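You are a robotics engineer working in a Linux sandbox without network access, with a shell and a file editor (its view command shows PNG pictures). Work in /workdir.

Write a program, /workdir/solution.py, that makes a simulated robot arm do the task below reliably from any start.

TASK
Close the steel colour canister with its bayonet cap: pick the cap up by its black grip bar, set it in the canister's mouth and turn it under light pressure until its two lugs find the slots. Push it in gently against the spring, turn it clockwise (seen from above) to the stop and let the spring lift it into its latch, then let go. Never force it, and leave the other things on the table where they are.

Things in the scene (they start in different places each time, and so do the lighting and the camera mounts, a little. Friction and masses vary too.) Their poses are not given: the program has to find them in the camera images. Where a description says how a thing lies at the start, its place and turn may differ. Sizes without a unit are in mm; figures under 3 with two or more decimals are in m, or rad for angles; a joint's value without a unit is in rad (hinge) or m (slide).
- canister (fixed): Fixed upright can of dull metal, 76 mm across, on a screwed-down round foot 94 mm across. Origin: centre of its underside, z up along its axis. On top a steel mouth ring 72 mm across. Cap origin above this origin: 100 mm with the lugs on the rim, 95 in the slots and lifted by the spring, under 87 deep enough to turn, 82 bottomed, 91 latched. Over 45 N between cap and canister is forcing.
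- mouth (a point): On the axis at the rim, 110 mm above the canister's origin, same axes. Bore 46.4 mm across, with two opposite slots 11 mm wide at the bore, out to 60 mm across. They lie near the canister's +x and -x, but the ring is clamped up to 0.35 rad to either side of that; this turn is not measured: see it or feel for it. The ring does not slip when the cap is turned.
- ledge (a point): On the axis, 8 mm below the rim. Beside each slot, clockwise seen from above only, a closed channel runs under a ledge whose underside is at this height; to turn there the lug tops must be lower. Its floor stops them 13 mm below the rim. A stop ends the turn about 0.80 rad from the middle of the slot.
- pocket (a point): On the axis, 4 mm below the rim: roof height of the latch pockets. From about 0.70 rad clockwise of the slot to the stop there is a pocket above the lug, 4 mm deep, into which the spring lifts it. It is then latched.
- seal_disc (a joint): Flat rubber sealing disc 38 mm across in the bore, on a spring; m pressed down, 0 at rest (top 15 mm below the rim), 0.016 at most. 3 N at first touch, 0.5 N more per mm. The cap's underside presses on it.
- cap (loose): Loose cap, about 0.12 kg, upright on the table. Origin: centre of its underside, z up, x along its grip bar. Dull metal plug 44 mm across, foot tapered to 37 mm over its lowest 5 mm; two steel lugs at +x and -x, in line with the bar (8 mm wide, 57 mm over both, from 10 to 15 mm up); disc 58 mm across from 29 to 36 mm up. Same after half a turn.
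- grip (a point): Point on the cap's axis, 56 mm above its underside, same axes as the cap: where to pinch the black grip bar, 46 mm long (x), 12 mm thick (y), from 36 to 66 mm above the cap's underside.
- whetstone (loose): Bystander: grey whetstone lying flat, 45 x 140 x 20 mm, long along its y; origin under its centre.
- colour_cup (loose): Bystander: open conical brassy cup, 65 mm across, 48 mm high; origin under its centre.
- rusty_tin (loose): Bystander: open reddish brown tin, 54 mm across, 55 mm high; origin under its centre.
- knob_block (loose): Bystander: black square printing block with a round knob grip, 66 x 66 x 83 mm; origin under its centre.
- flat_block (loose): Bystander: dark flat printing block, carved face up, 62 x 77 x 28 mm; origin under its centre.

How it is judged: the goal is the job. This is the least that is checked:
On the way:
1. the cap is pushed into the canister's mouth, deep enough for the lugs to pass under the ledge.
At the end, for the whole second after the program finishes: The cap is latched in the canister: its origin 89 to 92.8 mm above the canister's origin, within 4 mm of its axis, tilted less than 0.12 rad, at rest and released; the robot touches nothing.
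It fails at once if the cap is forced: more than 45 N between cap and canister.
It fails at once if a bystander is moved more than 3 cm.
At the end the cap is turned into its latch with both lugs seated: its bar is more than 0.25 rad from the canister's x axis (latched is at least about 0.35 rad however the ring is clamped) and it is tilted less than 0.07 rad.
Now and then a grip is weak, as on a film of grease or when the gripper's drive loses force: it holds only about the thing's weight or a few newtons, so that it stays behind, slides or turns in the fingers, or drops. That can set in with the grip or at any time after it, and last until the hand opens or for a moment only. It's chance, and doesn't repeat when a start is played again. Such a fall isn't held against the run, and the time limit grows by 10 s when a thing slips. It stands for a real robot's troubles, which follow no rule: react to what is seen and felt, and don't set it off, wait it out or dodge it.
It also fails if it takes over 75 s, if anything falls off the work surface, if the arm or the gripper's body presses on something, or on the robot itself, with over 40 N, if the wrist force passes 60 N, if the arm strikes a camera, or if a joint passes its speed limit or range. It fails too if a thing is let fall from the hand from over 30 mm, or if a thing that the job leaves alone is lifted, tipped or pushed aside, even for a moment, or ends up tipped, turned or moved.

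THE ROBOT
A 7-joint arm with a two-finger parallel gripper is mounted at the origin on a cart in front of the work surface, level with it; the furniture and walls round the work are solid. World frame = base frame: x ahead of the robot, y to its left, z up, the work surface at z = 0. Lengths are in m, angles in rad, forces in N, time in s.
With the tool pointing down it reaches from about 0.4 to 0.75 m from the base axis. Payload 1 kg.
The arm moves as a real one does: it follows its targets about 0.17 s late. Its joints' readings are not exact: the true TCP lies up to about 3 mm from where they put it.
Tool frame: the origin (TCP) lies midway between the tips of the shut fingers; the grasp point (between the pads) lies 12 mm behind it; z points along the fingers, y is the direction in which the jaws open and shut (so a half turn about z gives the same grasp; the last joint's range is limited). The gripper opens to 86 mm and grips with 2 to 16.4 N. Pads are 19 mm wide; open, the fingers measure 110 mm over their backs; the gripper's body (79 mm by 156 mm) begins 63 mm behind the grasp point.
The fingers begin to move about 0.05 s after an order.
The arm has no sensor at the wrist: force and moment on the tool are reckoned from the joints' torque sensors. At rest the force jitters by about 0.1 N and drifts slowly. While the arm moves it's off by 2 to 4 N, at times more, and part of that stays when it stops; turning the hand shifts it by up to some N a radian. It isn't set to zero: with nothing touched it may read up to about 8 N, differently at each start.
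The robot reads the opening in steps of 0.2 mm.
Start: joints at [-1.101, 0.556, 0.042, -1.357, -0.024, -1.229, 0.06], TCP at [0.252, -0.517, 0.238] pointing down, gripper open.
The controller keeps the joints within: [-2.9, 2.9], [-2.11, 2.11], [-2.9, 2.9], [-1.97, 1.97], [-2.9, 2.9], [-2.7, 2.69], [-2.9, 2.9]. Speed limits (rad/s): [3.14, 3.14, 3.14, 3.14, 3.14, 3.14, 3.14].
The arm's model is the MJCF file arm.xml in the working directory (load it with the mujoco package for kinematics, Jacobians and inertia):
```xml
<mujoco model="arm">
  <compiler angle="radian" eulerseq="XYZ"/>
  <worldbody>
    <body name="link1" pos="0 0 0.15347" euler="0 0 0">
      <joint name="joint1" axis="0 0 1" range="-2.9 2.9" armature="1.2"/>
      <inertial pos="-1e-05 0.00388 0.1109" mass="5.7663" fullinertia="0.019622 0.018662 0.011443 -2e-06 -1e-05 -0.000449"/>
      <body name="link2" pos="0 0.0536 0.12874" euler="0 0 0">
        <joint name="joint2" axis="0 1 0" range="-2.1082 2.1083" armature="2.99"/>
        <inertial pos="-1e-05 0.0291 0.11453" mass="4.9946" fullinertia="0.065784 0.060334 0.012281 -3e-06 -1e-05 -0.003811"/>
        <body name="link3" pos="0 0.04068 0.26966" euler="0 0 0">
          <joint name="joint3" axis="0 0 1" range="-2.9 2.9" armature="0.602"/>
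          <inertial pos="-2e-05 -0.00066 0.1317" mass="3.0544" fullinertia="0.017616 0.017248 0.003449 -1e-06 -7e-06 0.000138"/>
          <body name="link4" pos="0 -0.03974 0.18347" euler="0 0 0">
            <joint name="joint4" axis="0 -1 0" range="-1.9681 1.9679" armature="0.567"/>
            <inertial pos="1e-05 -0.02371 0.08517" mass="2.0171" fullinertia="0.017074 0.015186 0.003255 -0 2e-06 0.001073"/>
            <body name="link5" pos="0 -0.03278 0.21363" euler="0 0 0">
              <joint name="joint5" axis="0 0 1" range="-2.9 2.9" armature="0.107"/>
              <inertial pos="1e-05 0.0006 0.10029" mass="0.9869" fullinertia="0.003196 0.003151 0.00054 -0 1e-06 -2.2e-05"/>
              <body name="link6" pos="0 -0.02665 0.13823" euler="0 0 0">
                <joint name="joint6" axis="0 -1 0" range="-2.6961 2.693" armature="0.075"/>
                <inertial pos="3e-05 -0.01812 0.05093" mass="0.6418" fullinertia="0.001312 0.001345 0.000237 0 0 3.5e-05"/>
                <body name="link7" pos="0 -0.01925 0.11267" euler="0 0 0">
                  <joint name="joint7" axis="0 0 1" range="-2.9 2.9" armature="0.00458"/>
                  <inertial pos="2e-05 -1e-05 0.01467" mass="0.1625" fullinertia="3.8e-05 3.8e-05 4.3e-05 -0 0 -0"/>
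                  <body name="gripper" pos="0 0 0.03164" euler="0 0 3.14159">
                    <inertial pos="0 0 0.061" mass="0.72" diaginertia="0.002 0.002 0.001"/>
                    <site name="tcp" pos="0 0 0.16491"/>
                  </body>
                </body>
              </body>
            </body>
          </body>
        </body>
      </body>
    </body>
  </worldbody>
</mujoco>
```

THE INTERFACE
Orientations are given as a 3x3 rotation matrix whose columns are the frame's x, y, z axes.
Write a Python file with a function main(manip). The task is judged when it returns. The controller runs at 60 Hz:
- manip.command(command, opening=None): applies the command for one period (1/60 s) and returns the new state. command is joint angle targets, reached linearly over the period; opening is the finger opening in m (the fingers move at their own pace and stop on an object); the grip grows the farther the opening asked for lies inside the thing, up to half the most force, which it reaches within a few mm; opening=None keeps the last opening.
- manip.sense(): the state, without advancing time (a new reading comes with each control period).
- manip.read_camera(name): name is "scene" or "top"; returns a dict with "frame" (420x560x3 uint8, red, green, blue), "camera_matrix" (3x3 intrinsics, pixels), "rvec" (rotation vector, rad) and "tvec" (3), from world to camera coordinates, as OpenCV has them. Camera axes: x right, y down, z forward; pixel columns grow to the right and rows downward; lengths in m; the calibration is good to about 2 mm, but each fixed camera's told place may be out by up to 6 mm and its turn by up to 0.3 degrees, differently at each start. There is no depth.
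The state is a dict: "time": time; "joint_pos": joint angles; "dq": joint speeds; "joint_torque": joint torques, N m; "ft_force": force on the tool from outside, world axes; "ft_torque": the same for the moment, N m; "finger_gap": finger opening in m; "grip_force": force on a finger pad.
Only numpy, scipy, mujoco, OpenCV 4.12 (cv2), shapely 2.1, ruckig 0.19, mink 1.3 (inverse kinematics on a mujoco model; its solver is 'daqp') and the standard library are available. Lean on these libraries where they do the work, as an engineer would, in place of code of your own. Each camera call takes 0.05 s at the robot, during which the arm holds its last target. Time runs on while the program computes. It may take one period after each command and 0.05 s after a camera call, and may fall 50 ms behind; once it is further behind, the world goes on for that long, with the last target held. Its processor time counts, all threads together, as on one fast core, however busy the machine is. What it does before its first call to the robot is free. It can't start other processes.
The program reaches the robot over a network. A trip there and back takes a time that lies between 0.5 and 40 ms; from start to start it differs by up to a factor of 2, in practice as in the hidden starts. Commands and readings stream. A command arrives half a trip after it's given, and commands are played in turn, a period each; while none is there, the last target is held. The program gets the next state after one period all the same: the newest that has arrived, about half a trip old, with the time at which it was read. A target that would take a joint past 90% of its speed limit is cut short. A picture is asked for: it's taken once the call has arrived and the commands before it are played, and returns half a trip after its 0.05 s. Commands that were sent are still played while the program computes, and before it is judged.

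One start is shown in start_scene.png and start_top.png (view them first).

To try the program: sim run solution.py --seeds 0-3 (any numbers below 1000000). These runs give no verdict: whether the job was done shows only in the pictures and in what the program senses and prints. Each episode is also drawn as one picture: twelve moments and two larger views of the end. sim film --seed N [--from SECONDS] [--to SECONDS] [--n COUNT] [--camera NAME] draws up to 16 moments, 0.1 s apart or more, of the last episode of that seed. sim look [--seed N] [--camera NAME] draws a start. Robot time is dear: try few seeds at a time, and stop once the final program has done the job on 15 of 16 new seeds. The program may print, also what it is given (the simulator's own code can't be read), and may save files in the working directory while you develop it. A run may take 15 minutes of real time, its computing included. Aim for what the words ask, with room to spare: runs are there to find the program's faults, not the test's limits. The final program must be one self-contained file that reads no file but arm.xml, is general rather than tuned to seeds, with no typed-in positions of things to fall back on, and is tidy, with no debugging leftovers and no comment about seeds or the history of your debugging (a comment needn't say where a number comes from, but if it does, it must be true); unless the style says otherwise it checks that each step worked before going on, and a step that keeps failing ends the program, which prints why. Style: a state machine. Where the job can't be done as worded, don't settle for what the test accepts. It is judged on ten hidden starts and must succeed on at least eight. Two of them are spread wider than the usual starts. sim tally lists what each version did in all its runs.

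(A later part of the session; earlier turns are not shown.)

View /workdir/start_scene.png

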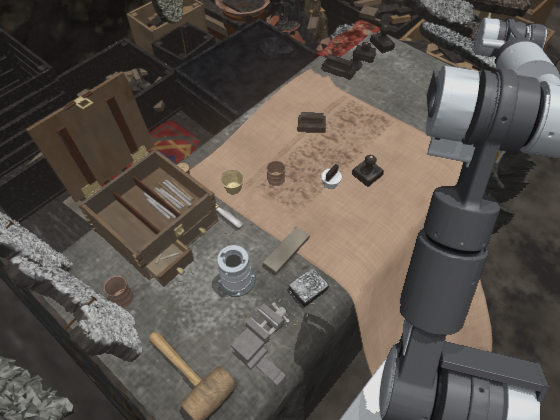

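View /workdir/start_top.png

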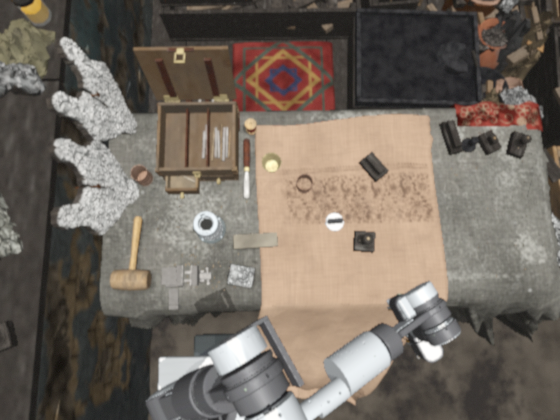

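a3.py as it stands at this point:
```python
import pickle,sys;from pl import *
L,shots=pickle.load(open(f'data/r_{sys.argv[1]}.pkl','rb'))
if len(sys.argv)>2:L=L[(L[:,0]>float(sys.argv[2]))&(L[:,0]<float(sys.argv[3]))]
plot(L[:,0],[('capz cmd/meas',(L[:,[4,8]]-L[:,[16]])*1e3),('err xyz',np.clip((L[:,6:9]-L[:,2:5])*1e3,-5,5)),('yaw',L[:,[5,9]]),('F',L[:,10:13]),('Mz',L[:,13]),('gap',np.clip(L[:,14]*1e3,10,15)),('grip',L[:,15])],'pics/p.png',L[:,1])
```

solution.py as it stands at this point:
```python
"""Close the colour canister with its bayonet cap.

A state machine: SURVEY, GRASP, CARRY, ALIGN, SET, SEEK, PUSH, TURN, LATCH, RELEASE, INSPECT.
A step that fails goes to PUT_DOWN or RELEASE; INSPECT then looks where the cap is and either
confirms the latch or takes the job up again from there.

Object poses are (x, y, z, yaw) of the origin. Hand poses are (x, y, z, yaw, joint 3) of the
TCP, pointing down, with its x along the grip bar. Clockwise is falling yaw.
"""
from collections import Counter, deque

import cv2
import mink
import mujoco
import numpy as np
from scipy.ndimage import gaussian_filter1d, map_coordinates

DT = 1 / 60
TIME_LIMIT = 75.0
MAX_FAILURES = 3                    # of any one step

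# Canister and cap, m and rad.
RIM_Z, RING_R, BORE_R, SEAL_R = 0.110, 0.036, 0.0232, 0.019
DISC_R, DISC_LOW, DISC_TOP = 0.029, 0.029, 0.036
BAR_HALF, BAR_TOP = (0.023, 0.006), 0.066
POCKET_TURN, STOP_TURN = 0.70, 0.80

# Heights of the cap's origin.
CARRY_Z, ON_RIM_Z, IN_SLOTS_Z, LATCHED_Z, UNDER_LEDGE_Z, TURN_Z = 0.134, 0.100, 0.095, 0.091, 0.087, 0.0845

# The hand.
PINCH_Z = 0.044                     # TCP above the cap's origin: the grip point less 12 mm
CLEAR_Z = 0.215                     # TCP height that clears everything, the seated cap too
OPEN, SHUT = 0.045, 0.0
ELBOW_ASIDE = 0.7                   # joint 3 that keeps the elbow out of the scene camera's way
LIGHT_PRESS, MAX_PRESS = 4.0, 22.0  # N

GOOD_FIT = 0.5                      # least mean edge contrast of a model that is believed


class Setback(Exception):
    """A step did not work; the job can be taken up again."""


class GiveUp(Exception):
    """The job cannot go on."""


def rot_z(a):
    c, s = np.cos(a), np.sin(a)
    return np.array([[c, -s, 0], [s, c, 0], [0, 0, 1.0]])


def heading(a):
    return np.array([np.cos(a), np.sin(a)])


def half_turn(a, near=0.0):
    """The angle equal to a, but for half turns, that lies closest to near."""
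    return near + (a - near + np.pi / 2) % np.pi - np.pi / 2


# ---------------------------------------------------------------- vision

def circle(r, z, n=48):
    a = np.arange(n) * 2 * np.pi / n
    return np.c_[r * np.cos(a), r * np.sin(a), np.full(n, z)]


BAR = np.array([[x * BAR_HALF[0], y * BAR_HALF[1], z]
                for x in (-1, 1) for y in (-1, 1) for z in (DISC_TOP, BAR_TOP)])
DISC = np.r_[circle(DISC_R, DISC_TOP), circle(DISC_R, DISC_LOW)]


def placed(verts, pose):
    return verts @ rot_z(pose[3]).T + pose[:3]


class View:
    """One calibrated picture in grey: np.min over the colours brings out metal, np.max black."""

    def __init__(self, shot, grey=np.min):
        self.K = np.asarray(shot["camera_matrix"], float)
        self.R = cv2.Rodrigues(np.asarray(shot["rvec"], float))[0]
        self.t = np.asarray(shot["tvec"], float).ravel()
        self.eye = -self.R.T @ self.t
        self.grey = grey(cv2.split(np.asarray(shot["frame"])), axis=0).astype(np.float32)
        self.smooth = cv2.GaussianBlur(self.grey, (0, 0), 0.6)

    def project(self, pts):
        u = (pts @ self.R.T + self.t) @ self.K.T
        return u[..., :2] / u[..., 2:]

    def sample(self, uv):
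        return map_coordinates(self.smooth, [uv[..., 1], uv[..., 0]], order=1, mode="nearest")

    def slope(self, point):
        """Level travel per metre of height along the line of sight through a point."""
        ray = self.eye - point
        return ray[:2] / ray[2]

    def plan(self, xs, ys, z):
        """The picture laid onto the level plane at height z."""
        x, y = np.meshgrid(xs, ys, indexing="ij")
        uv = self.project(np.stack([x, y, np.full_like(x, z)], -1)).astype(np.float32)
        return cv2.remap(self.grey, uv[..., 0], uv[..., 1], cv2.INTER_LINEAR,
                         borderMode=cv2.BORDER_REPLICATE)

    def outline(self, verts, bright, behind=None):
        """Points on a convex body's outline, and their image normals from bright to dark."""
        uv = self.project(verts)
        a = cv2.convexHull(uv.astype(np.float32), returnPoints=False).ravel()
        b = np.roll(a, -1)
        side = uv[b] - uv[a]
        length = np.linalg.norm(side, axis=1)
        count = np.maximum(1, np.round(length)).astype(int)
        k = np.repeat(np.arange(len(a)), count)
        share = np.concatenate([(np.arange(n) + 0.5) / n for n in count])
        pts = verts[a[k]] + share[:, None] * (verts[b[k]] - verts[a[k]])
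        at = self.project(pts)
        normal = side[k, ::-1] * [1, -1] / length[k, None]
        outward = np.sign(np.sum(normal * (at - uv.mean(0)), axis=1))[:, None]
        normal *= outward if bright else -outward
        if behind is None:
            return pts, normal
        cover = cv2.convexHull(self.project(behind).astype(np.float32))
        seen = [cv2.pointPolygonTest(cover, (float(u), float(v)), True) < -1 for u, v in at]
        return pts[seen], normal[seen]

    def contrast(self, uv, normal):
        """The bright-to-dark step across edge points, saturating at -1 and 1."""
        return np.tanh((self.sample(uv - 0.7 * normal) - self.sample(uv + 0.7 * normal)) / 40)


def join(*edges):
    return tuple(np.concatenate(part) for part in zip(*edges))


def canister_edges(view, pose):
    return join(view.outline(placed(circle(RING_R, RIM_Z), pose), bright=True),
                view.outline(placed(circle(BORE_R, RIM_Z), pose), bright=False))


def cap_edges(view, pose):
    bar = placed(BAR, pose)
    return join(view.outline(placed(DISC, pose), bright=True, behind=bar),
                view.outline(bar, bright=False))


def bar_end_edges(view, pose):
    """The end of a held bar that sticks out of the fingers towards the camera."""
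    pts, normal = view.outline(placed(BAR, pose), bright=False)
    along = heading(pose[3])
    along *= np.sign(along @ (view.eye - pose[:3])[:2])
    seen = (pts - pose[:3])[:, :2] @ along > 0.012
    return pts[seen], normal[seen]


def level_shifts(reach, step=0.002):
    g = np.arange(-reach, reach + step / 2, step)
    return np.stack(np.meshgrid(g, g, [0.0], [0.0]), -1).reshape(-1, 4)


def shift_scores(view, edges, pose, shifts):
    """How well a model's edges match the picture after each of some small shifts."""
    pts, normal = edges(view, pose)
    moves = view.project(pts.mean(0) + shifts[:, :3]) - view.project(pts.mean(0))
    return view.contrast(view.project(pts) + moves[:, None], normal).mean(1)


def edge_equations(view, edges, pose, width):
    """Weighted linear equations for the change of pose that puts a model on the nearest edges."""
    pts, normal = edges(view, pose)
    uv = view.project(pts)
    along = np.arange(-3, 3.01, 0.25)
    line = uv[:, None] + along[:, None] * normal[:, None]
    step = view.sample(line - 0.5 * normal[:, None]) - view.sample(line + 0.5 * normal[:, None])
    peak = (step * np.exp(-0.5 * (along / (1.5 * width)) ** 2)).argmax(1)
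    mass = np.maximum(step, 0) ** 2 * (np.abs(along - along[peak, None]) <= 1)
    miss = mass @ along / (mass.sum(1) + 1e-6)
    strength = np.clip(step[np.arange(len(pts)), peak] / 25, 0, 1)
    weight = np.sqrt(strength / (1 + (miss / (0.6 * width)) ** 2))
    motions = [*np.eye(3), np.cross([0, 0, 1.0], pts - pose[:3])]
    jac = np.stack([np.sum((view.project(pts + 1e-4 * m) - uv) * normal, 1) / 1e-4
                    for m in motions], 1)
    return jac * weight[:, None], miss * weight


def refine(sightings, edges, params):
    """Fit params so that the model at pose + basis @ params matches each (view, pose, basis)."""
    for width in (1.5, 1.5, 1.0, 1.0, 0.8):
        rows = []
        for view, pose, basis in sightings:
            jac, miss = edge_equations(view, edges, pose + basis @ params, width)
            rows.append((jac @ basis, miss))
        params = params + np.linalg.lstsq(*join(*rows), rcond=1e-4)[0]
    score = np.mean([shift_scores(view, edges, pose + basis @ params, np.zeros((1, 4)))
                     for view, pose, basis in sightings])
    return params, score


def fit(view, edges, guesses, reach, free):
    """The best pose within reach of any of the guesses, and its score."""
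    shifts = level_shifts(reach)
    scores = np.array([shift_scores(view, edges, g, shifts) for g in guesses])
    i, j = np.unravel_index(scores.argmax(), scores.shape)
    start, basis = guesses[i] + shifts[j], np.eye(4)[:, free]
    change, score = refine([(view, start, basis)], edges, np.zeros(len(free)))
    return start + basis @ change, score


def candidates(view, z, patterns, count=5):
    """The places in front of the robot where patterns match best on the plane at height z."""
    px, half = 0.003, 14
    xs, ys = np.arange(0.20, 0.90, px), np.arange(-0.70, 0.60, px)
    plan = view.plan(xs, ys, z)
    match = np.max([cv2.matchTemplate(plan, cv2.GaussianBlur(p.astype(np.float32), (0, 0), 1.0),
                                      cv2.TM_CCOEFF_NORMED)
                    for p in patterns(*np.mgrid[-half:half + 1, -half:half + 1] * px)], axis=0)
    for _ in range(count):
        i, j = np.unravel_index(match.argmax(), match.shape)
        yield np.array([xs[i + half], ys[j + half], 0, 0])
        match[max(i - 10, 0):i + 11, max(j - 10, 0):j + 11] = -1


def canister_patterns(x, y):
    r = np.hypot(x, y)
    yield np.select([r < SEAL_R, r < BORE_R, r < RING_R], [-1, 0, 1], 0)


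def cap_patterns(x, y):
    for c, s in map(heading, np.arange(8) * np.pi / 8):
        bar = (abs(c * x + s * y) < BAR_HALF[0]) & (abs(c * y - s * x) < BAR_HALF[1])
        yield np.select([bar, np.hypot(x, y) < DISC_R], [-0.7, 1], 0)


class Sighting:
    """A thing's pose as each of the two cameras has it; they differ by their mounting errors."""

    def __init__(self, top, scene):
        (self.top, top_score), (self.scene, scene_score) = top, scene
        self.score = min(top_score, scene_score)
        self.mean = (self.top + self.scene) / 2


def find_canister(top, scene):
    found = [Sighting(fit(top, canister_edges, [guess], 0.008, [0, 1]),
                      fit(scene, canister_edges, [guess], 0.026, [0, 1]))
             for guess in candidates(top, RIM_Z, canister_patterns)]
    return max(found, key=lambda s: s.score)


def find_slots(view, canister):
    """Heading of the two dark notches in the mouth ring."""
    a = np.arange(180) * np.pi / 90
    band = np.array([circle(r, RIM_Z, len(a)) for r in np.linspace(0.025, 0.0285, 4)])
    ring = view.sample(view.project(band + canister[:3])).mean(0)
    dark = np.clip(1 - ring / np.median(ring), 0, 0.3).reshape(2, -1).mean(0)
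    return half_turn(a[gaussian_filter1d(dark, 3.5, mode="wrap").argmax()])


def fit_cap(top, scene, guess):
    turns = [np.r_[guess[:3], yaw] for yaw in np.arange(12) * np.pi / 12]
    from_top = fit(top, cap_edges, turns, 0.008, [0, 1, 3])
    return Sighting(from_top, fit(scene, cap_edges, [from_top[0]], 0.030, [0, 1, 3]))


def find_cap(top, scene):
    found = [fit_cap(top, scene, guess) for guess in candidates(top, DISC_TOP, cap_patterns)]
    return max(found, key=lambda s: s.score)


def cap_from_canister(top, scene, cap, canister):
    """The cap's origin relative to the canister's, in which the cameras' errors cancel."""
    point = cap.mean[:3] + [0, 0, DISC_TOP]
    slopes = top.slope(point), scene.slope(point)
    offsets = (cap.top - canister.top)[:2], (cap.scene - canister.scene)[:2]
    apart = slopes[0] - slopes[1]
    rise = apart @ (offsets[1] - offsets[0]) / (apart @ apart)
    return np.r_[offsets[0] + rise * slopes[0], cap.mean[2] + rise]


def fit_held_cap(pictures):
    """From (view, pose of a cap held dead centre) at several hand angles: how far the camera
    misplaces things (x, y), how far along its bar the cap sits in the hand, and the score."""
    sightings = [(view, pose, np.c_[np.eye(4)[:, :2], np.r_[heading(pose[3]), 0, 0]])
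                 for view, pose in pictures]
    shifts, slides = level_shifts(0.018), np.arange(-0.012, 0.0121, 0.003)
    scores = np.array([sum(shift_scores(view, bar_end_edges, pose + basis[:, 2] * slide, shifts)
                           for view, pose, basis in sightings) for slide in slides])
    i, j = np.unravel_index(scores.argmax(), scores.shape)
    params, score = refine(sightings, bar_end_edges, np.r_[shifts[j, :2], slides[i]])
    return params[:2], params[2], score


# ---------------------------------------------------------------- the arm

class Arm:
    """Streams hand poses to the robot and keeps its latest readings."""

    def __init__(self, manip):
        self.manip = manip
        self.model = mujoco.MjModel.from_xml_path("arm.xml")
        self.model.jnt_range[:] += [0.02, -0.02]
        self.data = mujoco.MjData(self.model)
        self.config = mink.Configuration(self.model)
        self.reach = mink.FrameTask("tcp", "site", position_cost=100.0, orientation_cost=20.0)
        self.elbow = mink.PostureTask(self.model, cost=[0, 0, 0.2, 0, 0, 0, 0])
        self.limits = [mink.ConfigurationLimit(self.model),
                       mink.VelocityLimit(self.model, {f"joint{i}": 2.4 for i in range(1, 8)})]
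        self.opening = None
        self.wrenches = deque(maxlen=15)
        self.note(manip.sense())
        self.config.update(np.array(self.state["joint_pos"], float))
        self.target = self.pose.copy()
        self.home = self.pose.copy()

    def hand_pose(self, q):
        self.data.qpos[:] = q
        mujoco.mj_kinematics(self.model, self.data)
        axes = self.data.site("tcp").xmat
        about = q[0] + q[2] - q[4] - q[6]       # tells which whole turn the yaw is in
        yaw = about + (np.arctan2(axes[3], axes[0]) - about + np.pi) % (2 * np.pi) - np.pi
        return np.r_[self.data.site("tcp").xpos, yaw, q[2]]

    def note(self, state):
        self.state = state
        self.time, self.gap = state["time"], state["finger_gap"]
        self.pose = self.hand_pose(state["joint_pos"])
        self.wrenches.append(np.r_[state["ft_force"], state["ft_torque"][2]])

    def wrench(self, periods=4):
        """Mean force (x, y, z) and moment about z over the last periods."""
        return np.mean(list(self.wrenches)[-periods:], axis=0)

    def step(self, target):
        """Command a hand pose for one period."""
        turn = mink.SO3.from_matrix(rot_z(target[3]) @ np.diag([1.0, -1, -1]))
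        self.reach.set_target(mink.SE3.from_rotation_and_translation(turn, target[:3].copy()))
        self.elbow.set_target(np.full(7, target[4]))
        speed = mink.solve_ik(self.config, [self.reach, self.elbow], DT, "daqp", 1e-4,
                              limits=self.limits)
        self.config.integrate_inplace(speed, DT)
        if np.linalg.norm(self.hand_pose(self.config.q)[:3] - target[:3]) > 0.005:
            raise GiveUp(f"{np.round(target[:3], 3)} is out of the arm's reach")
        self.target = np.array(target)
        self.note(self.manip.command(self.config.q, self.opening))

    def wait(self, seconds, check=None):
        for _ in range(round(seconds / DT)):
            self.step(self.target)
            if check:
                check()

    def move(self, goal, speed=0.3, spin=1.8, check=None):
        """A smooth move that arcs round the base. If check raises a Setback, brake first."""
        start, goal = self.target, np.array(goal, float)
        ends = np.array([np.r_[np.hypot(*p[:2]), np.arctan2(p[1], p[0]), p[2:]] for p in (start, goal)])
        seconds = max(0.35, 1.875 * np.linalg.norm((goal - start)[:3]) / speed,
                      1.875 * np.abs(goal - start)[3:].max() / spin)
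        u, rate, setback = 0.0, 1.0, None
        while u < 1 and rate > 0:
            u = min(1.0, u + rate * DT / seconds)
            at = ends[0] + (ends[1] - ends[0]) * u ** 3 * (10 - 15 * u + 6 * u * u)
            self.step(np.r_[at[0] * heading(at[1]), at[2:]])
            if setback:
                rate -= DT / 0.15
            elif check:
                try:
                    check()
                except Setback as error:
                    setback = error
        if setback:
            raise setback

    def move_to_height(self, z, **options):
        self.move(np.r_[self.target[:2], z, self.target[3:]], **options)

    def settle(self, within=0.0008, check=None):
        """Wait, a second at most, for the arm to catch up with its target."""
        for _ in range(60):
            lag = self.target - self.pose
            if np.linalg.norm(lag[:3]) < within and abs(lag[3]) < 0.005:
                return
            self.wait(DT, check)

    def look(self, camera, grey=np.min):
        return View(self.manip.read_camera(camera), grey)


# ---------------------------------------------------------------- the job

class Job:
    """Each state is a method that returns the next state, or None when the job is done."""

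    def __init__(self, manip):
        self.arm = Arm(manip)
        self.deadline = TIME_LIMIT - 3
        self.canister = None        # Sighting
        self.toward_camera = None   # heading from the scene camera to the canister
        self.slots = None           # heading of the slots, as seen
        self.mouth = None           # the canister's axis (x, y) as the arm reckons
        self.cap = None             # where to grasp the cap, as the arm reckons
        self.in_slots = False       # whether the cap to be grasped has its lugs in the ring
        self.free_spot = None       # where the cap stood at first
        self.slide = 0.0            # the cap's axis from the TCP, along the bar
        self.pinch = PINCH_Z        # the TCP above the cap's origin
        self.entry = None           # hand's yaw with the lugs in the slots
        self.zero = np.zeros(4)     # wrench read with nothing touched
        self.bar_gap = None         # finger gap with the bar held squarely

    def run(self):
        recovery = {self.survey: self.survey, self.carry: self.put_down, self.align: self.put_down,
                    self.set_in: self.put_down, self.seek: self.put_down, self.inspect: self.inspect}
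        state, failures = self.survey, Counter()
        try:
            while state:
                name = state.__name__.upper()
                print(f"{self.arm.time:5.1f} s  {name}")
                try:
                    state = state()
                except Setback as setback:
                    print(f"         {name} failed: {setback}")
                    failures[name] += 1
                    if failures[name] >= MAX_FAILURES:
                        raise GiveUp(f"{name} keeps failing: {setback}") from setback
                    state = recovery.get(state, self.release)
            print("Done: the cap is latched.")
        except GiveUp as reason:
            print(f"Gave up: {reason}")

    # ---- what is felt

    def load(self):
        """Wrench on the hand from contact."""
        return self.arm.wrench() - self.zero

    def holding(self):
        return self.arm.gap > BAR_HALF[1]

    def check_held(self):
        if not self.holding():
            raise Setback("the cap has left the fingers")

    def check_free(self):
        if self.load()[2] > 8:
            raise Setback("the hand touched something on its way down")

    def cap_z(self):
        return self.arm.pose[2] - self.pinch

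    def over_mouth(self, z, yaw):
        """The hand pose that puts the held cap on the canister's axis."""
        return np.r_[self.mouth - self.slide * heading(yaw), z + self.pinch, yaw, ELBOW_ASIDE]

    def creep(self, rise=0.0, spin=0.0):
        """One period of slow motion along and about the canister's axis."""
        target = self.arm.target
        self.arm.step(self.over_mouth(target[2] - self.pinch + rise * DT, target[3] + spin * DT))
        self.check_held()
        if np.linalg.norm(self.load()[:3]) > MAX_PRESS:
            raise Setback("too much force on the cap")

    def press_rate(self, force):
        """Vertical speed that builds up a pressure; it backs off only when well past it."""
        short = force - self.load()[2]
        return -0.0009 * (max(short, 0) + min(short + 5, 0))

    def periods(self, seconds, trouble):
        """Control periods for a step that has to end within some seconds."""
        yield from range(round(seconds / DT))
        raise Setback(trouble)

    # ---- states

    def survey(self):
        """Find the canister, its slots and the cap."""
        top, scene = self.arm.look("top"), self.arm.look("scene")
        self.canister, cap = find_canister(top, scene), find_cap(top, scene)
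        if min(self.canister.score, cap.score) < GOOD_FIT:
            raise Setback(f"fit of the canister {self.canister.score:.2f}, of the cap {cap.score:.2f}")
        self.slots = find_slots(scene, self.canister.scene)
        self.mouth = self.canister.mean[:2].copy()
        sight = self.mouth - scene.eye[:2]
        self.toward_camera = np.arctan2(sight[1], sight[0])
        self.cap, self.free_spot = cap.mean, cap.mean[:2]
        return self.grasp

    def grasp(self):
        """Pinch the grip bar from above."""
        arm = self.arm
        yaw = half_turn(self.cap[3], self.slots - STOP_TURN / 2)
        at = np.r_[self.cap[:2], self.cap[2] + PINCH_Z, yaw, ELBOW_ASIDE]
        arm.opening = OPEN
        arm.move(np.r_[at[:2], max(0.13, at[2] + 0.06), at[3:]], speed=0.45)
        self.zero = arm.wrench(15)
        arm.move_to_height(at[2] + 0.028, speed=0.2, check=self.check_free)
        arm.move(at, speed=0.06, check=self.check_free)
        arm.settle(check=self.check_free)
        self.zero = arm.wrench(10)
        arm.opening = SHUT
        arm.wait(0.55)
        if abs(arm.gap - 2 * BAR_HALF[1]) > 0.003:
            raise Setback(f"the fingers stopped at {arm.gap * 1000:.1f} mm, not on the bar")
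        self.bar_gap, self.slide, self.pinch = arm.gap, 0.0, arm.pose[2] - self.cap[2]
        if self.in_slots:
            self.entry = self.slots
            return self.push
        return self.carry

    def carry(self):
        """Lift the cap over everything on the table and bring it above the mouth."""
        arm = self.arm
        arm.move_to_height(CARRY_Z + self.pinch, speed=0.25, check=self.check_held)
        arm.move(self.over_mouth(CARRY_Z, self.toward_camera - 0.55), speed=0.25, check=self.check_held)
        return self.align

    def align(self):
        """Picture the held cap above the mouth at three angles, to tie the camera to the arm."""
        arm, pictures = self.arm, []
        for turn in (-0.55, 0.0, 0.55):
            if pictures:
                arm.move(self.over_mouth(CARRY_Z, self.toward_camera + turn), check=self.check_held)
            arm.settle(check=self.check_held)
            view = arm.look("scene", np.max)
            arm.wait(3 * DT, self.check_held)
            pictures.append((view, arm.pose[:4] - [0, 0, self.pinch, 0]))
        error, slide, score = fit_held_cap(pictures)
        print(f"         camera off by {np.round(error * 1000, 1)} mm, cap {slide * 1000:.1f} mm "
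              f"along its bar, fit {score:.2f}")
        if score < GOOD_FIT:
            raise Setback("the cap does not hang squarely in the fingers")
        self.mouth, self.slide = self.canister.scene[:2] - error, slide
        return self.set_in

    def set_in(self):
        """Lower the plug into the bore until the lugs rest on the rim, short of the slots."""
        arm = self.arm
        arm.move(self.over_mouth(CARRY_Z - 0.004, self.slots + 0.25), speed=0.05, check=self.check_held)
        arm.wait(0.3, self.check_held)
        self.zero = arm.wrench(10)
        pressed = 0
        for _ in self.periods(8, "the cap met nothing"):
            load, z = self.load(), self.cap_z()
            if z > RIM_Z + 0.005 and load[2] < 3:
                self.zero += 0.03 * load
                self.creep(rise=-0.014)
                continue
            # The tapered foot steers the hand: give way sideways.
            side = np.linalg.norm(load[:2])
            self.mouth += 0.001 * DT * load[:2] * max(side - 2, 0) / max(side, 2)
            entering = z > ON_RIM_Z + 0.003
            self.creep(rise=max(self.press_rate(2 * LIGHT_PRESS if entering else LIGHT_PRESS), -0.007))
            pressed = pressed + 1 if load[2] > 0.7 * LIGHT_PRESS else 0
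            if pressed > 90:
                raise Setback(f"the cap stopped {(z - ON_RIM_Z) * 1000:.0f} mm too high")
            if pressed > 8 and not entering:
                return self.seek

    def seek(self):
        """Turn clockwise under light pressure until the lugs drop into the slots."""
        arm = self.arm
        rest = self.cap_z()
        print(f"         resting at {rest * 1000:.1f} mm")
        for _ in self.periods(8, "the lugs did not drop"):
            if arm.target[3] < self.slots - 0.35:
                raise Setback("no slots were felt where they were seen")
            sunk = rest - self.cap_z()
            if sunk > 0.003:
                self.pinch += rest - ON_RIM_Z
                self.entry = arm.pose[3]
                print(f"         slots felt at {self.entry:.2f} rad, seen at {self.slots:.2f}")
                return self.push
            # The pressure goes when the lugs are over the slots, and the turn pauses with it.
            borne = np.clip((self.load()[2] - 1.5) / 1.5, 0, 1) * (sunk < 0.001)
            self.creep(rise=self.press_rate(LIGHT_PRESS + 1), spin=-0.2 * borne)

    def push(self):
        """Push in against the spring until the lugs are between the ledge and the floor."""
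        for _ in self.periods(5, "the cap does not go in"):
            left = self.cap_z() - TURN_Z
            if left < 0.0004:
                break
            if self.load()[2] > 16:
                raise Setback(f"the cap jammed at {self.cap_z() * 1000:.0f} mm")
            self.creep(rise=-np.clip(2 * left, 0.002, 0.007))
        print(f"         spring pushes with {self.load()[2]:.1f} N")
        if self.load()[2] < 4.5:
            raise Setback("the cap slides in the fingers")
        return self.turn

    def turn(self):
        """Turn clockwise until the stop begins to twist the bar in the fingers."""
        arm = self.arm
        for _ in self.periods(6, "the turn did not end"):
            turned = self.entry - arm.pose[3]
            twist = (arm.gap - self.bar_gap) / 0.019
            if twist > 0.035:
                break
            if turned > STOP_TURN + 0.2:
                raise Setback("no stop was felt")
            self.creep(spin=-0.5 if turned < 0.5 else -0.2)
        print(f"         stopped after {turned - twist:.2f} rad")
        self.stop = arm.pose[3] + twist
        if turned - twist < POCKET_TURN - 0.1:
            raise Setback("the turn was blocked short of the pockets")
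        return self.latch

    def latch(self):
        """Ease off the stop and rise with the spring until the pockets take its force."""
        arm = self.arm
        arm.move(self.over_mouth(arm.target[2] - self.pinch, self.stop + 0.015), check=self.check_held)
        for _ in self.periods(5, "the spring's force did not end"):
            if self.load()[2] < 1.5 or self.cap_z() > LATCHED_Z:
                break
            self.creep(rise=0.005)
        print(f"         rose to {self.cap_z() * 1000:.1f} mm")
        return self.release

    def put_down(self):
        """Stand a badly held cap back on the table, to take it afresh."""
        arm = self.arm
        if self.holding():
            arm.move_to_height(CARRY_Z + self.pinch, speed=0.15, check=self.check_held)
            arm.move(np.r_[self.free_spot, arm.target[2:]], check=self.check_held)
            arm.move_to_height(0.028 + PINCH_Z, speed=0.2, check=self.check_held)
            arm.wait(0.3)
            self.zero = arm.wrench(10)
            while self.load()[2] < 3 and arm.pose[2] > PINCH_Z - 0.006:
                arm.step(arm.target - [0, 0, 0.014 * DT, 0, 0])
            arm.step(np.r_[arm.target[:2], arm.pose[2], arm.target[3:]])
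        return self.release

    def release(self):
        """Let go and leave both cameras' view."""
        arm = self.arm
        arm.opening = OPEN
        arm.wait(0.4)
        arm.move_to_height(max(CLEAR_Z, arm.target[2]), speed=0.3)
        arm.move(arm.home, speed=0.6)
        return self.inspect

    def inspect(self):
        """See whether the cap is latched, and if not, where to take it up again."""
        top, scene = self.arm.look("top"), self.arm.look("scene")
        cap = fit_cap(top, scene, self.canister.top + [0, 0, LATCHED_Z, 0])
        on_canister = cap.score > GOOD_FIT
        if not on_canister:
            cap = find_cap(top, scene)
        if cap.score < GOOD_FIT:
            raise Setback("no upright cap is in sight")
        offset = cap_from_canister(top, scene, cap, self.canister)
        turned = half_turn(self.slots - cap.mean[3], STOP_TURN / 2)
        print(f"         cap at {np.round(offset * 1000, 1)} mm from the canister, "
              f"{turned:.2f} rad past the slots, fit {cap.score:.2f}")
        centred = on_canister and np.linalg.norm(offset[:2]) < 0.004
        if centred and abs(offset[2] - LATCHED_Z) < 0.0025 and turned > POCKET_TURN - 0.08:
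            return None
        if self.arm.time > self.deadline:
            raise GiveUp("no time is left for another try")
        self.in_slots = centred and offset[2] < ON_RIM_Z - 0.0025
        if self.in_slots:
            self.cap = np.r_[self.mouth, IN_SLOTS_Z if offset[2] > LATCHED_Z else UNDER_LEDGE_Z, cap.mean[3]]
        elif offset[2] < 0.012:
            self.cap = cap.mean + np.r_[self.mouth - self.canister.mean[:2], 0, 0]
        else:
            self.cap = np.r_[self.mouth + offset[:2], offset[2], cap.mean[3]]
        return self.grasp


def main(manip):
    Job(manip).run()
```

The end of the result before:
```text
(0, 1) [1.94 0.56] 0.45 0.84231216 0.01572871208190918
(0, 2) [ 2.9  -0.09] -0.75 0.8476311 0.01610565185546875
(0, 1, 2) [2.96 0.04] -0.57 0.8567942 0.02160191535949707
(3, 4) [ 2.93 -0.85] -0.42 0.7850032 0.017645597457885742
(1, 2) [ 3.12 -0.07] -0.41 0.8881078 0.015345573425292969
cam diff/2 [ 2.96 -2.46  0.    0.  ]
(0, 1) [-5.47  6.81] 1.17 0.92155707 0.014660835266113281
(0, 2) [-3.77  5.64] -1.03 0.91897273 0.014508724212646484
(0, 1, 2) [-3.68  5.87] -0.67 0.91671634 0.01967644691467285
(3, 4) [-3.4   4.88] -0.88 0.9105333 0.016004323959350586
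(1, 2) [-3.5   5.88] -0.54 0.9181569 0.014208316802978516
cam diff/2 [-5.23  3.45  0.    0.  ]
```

```bash
cd /workdir; cat solution.py devtail.py > t.py; sim run t.py --seeds 1; python a3.py 24e927 9 40
```

View /workdir/pics/p.png

```text
seed 1: ran (63.44 s, 0.36 s of it while the program computed)
  peaks (forces smoothed over 0.04 s; joint_speed as a share of its limit): {'wrist_N': 17.72, 'joint_speed': 0.65}
  printed:
      0.0 s  SURVEY
      0.0 s  GRASP
      4.5 s  CARRY
             CARRY failed: the cap has left the fingers
      5.2 s  PUT_DOWN
      5.2 s  RELEASE
      7.8 s  INSPECT
             cap at [ -18.  -231.8    0.5] mm from the canister, -0.18 rad past the slots, fit 0.77
      7.8 s  GRASP
     12.2 s  CARRY
     15.0 s  ALIGN
             camera off by [ 2.7 -0.9] mm, cap 0.7 mm along its bar, fit 0.82
     17.4 s  SET_IN
     22.1 s  SEEK
             resting at 99.8 mm
             slots felt at 0.26 rad, seen at 0.28
     24.1 s  PUSH
             spring pushes with 7.9 N
     26.2 s  TURN
             stopped after 0.88 rad
     29.2 s  LATCH
             rose to 90.7 mm
     31.6 s  RELEASE
     34.6 s  INSPECT
             cap at [ 0.5  0.6 93.8] mm from the canister, 0.87 rad past the slots, fit 0.61
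     34.6 s  GRASP
     39.5 s  PUSH
             PUSH failed: the cap jammed at 86 mm
     41.7 s  RELEASE
     44.8 s  INSPECT
             cap at [ 0.2  0.9 94.2] mm from the canister, 0.87 rad past the slots, fit 0.62
     44.8 s  GRASP
     49.7 s  PUSH
             PUSH failed: the cap jammed at 86 mm
     51.9 s  RELEASE
     55.0 s  INSPECT
             cap at [ 0.2  0.9 94.1] mm from the canister, 0.87 rad past the slots, fit 0.62
     55.0 s  GRASP
     59.9 s  PUSH
             PUSH failed: the cap jammed at 86 mm
    Gave up: PUSH keeps failing: the cap jammed at 86 mm
    log 24e927
seed 1 drawn, picture: /workdir/pics/film_12_1.png
1 run
```

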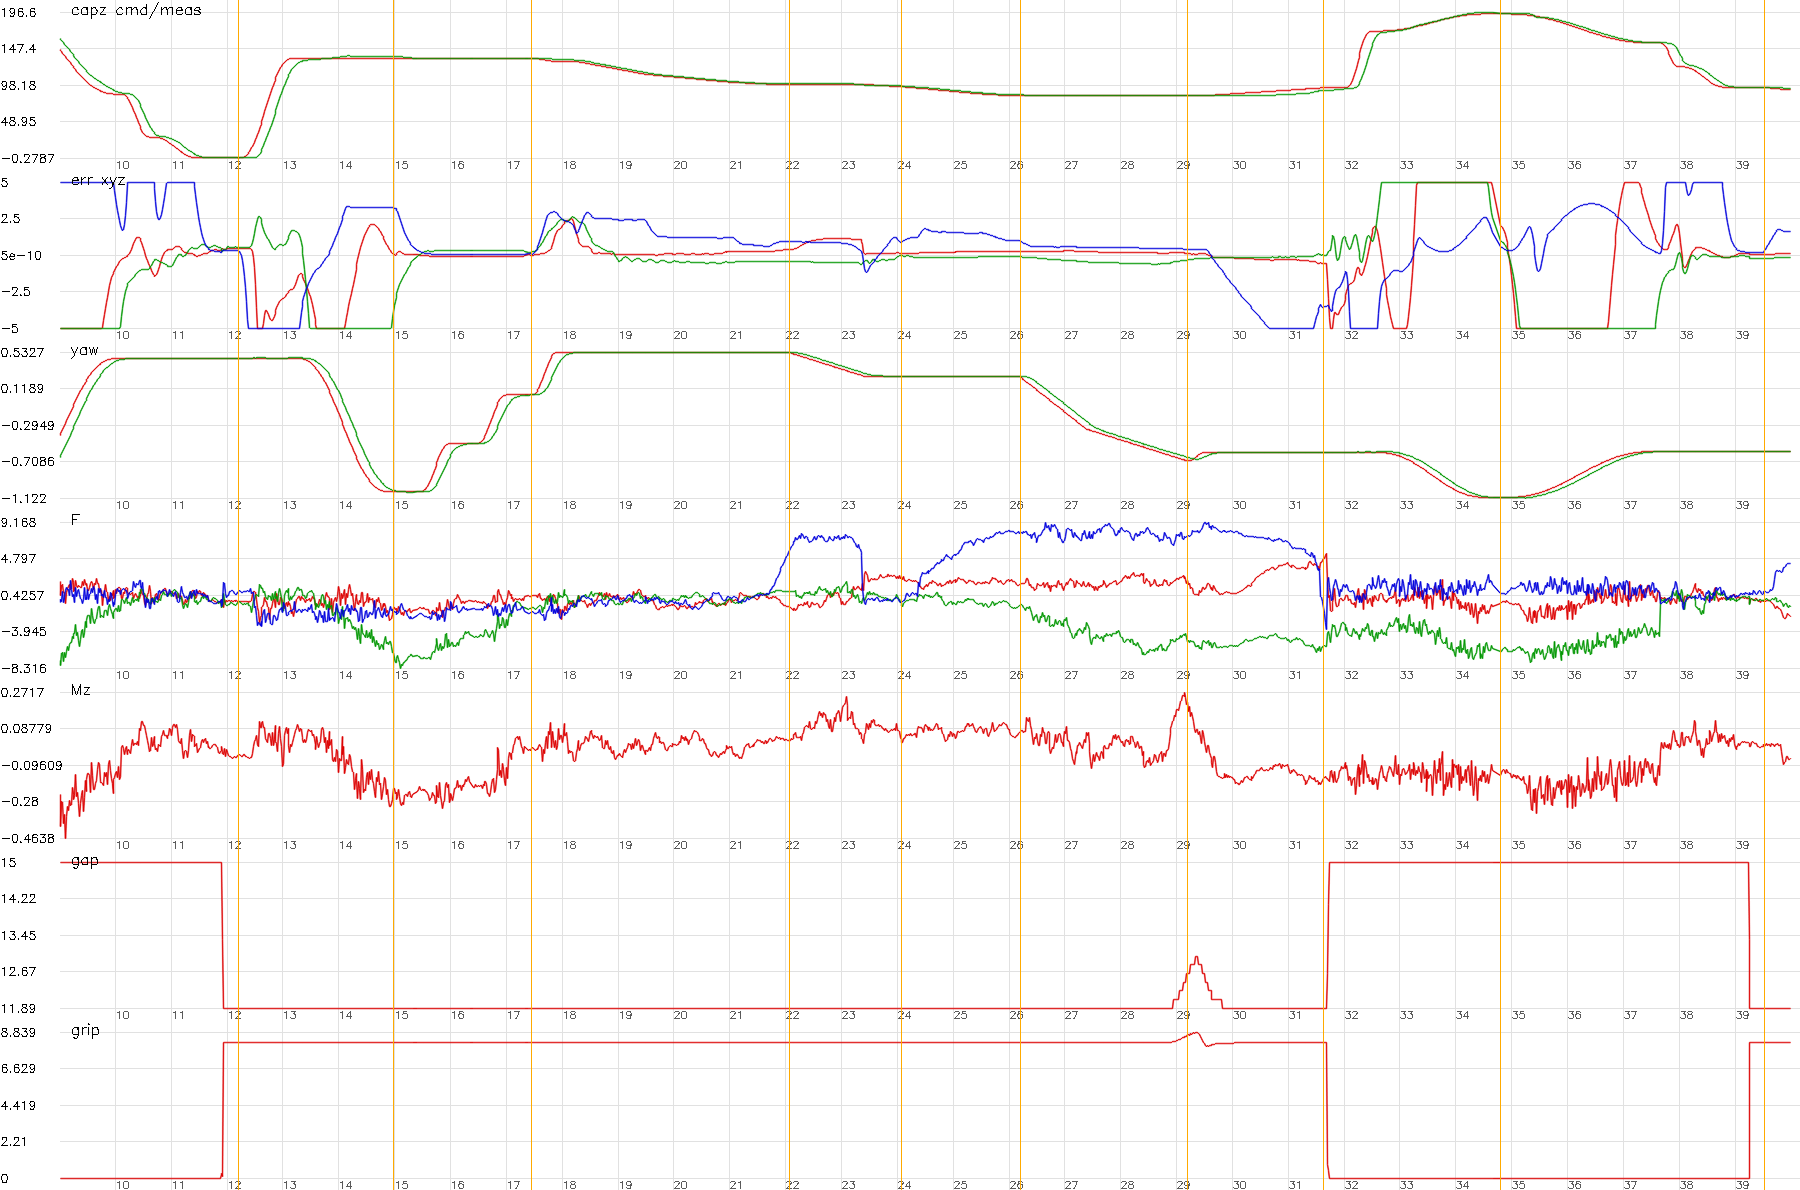

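```bash
cd /workdir; cat > a4.py <<'E'
import pickle,sys
from solution import *
np.set_printoptions(precision=2,suppress=True)
def draw(shot,pts,c,h=22,k=9):
    v=View(shot);c=np.round(v.project(c)).astype(int);im=cv2.resize(shot['frame'][c[1]-h:c[1]+h,c[0]-h:c[0]+h],None,fx=k,fy=k,interpolation=cv2.INTER_CUBIC)
    for u in v.project(pts): cv2.circle(im,tuple(np.round((u-c+h+.5)*k-.5).astype(int)),1,(255,0,0),-1)
    return im
def bar_edges(v,p): return v.outline(placed(BAR,p),bright=False)
if __name__=='__main__':
  L,S=pickle.load(open(f'data/r_{sys.argv[1]}.pkl','rb'))
  can=find_canister(View(S[0][3]),View(S[1][3]));t,s=S[-2][3],S[-1][3];T,Sc=View(t),View(s)
  c=fit_cap(T,Sc,can.top+[0,0,.091,0]);print(cap_from_canister(T,Sc,c,can)*1e3)
  r=[draw(t,cap_edges(T,c.top)[0],c.top[:3]+[0,0,.04]),draw(s,cap_edges(Sc,c.scene)[0],c.top[:3]+[0,0,.04])]
  T,Sc=View(t,np.max),View(s,np.max)
  b=Sighting(fit(T,bar_edges,[c.top],.004,[0,1,3]),fit(Sc,bar_edges,[c.scene],.004,[0,1,3]));print(cap_from_canister(T,Sc,b,can)*1e3,b.score,b.top[3],b.scene[3],(b.top-can.top)*1e3,(b.scene-can.scene)*1e3,T.slope(c.top[:3]),Sc.slope(c.top[:3]))
  r+=[draw(t,bar_edges(T,b.top)[0],c.top[:3]+[0,0,.04]),draw(s,bar_edges(Sc,b.scene)[0],c.top[:3]+[0,0,.04])]
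  cv2.imwrite('pics/r.png',np.hstack(r)[...,::-1])
E
python a4.py 24e927
```

View /workdir/pics/r.png

```text
[ 0.19  0.91 94.1 ]
[-1.17 -0.2  90.12] 0.84009933 2.531111273998553 2.551423405062574 [  -1.3    -0.42   91.   2531.11] [  -0.36    0.7    91.   2551.42] [-0.15 -0.24] [-0.42  0.23]
```

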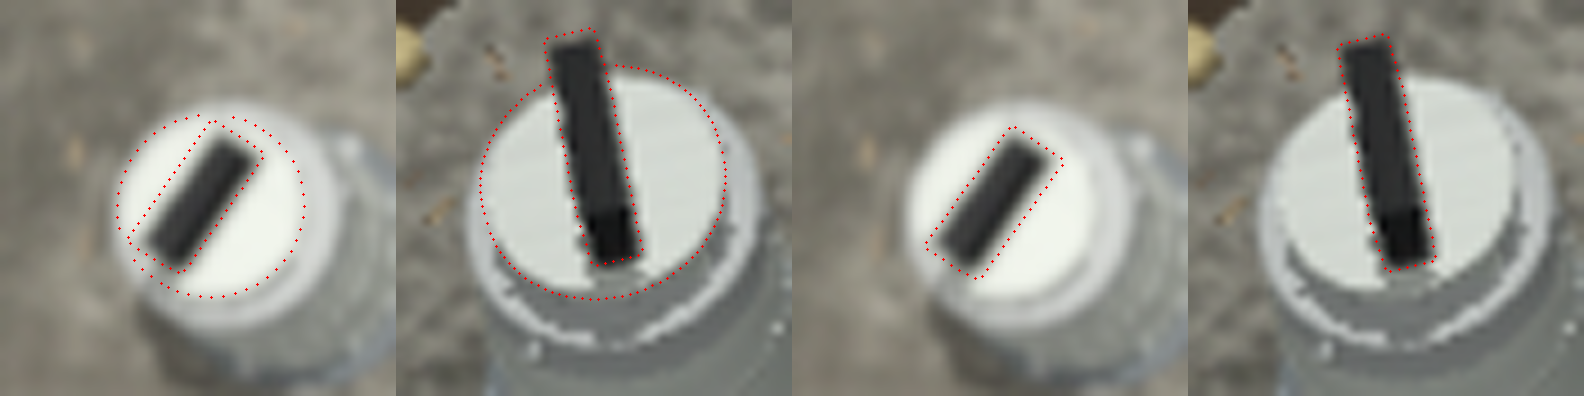

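```bash
cd /workdir; python - <<'E'
s=open('solution.py').read()
def rep(a,b):
    global s
    assert s.count(a)==1,a
    s=s.replace(a,b)
def between(a,b,new):
    global s
    i=s.index(a);j=s.index(b,i);s=s[:i]+new+s[j:]
rep('''def bar_end_edges(view, pose):
    """The end of a held bar that sticks out of the fingers towards the camera."""
    pts, normal = view.outline(placed(BAR, pose), bright=False)
''','''def bar_edges(view, pose):
    return view.outline(placed(BAR, pose), bright=False)


def bar_end_edges(view, pose):
    """The end of a held bar that sticks out of the fingers towards the camera."""
    pts, normal = bar_edges(view, pose)
''')
between('def fit_cap(','def cap_from_canister','''def fit_cap(top, scene, guess, edges=cap_edges, reach=0.008):
    turns = [np.r_[guess[:3], yaw] for yaw in np.arange(12) * np.pi / 12]
    from_top = fit(top, edges, turns, reach, [0, 1, 3])
    return Sighting(from_top, fit(scene, edges, [from_top[0]], 0.030, [0, 1, 3]))


def find_cap(top, scene):
    """The cap standing on the table, or on something low."""
    found = [fit_cap(top, scene, guess) for guess in candidates(top, DISC_TOP, cap_patterns)]
    return max(found, key=lambda s: s.score)


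def find_cap_on(top, scene, canister):
    """The cap on the canister, by its bar alone: its disc blends with the ring below."""
    return fit_cap(top, scene, canister.top + [0, 0, LATCHED_Z, 0], bar_edges, 0.020)


''')
between('    def seek(self):','    def turn(self):','''    def seek(self):
        """Turn clockwise under light pressure until the lugs drop into the slots."""
        arm = self.arm
        heights = deque([self.cap_z()], maxlen=12)
        rest = self.cap_z()
        for _ in self.periods(10, "the lugs did not drop"):
            z, force, ahead = self.cap_z(), self.load()[2], arm.pose[3] - self.slots
            heights.append(z)
            # Over the slots the pressure goes and the hand sinks: the turn pauses then.
            borne = np.clip((force - 1.5) / 1.5, 0, 1) * (heights[0] - z < 0.0003)
            # Sinking well short of the slots is the bar sliding in the fingers.
            if borne > 0.7 or ahead > 0.15:
                rest = z
            if rest - z > 0.003:
                self.pinch += rest - ON_RIM_Z
                self.entry = arm.pose[3]
                print(f"         rim at {rest * 1000:.1f} mm, slots felt at {self.entry:.2f} rad, "
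                      f"seen at {self.slots:.2f}")
                return self.push
            if self.twist() > 0.06:
                raise Setback("the cap does not turn on the rim")
            if ahead < -0.3:
                raise Setback("no slots were felt where they were seen")
            self.creep(rise=self.press_rate(LIGHT_PRESS + 1), spin=-0.2 * borne)

    def push(self):
        """Push in against the spring until the lugs are between the ledge and the floor."""
        for _ in self.periods(5, "the cap does not go in"):
            left = self.cap_z() - TURN_Z
            if left < 0.0004:
                break
            if self.load()[2] > 14:
                raise Setback(f"the cap jammed at {self.cap_z() * 1000:.0f} mm")
            self.creep(rise=-np.clip(2 * left, 0.002, 0.007))
        print(f"         the spring pushes back with {self.load()[2]:.1f} N")
        if self.load()[2] < 4.5:
            raise Setback("the bar slides in the fingers")
        return self.turn

''')
rep('''            turned = self.entry - arm.pose[3]
            twist = (arm.gap - self.bar_gap) / 0.019
''','''            turned, twist = self.entry - arm.pose[3], self.twist()
''')
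rep("STOP_TURN + 0.2:","STOP_TURN + 0.3:")
rep('''    def check_held(self):''','''    def twist(self):
        """How far the bar is turned between the pads, which it pries apart."""
        return (self.arm.gap - self.bar_gap) / PAD_WIDTH

    def check_held(self):''')
rep("OPEN, SHUT = 0.045, 0.0\n","PAD_WIDTH = 0.019\nOPEN, WIDE_OPEN, SHUT = 0.045, 0.070, 0.0\n")
rep('''        arm.opening = OPEN
        arm.move(np.r_[at''','''        arm.opening = WIDE_OPEN if self.cap[2] > UNDER_LEDGE_Z else OPEN
        arm.move(np.r_[at''')
rep("arm.wait(0.55)","arm.wait(0.7)")
rep("        self.zero = np.zeros(4) ","        self.stop = None            # hand's yaw with the lugs at the stop\n        self.zero = np.zeros(4) ")
rep('''            # The tapered foot''','''            if z < ON_RIM_Z - 0.015:
                raise Setback("the cap met nothing")
            # The tapered foot''')
rep('self.periods(8, "the cap met nothing")','self.periods(12, "the cap did not come to rest")')
between('    def inspect(self):','def main(','''    def inspect(self):
        """See whether the cap is latched, and if not, where to take it up again."""
        shots = [self.arm.manip.read_camera(name) for name in ("top", "scene")]
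        views = [View(shot) for shot in shots]
        cap = find_cap_on(*views, self.canister)
        on_canister = cap.score > GOOD_BAR_FIT
        if not on_canister:
            cap = find_cap(*views)
        if cap.score < GOOD_FIT:
            raise Setback("no upright cap is in sight")
        offset = cap_from_canister(*views, cap, self.canister)
        z, turned = offset[2], half_turn(self.slots - cap.mean[3], STOP_TURN / 2)
        print(f"         cap at {np.round(offset * 1000, 1)} mm from the canister, "
              f"{turned:.2f} rad past the slots, fit {cap.score:.2f}")
        centred = on_canister and np.linalg.norm(offset[:2]) < 0.005
        if centred and abs(z - LATCHED_Z) < 0.003 and turned > POCKET_TURN:
            return None
        if self.arm.time > self.deadline:
            raise GiveUp("no time is left for another try")
        self.in_slots = centred and z < ON_RIM_Z - 0.0025 and -0.15 < turned < STOP_TURN + 0.2
        if self.in_slots:
            place = np.r_[self.mouth, min((IN_SLOTS_Z, LATCHED_Z, UNDER_LEDGE_Z), key=lambda h: abs(h - z))]
        elif on_canister and z < ON_RIM_Z + 0.005:
            place = np.r_[self.mouth, ON_RIM_Z]      # it leans on its lugs; the jaws will right it
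        else:
            place = np.r_[self.mouth + cap.mean[:2] - self.canister.mean[:2], 0.0]
            if z > 0.012:
                place = np.r_[self.mouth + offset[:2], z]
        self.cap = np.r_[place, cap.mean[3]]
        return self.grasp


''')
rep('''        shots = [self.arm.manip.read_camera(name) for name in ("top", "scene")]
        views = [View(shot) for shot in shots]
''','''        views = self.arm.look("top"), self.arm.look("scene")
''')
rep("model that is believed\n","model that is believed\nGOOD_BAR_FIT = 0.6                  # the same for the bar alone\n")
open('solution.py','w').write(s)
E
cat > a5.py <<'E'
import pickle,glob
from solution import *
np.set_printoptions(precision=2,suppress=True)
for f in glob.glob('data/c_*'):
    d=pickle.load(open(f,'rb'));V=[View(d[n][0]) for n in('top','scene')];can=find_canister(*V);print(find_cap_on(*V,can).score,cap_from_canister(*V,find_cap(*V),can)[2]*1e3)
L,S=pickle.load(open('data/r_24e927.pkl','rb'))
can=find_canister(View(S[0][3]),View(S[1][3]));V=View(S[-2][3]),View(S[-1][3]);c=find_cap_on(*V,can);print(c.score,cap_from_canister(*V,c,can)*1e3)
m=(L[:,0]>3.9)&(L[:,0]<5.3);print(L[m][::4][:,[0,8,12,14,15]]*[1,1e3,1,1e3,1])
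E
python a5.py
```

```text
0.302556 -5.6929218532313035
0.2639381 -1.9870718242657
0.25200927 0.8426308142751932
0.33686155 5.499516463384183
0.30165222 1.5277562839419605
0.3908267 3.18228154454139
0.29798916 0.6422549439575288
0.3480508 5.684310069884259
0.8288855 [-1.88  0.05 91.49]
[[  3.92  44.59   0.14  45.02   0.  ]
 [  3.98  44.36   0.43  45.02   0.  ]
 [  4.05  44.28   0.34  45.02   0.  ]
 [  4.12  44.24   0.1   38.8    0.  ]
 [  4.18  44.2    0.13  28.18   0.  ]
 [  4.25  44.23  -0.29  16.47   0.29]
 [  4.32  44.28   0.91  11.89   8.19]
 [  4.38  44.27   0.85  11.89   8.18]
 [  4.45  44.27   0.88  11.89   8.18]
 [  4.52  44.22   0.12  11.89   3.59]
 [  4.58  44.17   0.05  11.89   3.34]
 [  4.65  44.18  -0.09  11.89   3.33]
 [  4.72  44.17  -0.01  11.89   3.33]
 [  4.78  44.18  -0.41  11.89   3.33]
 [  4.85  44.53   0.26  11.89   3.33]
 [  4.92  48.93  -1.93  11.89   3.33]
 [  4.98  59.01  -0.2   11.89   3.33]
 [  5.05  71.59  -0.06   5.49   0.  ]
 [  5.12  85.53   0.51   1.28   0.  ]
 [  5.18 100.85   0.65   0.55   0.  ]
 [  5.25 115.04   0.85   0.55   0.  ]]
```

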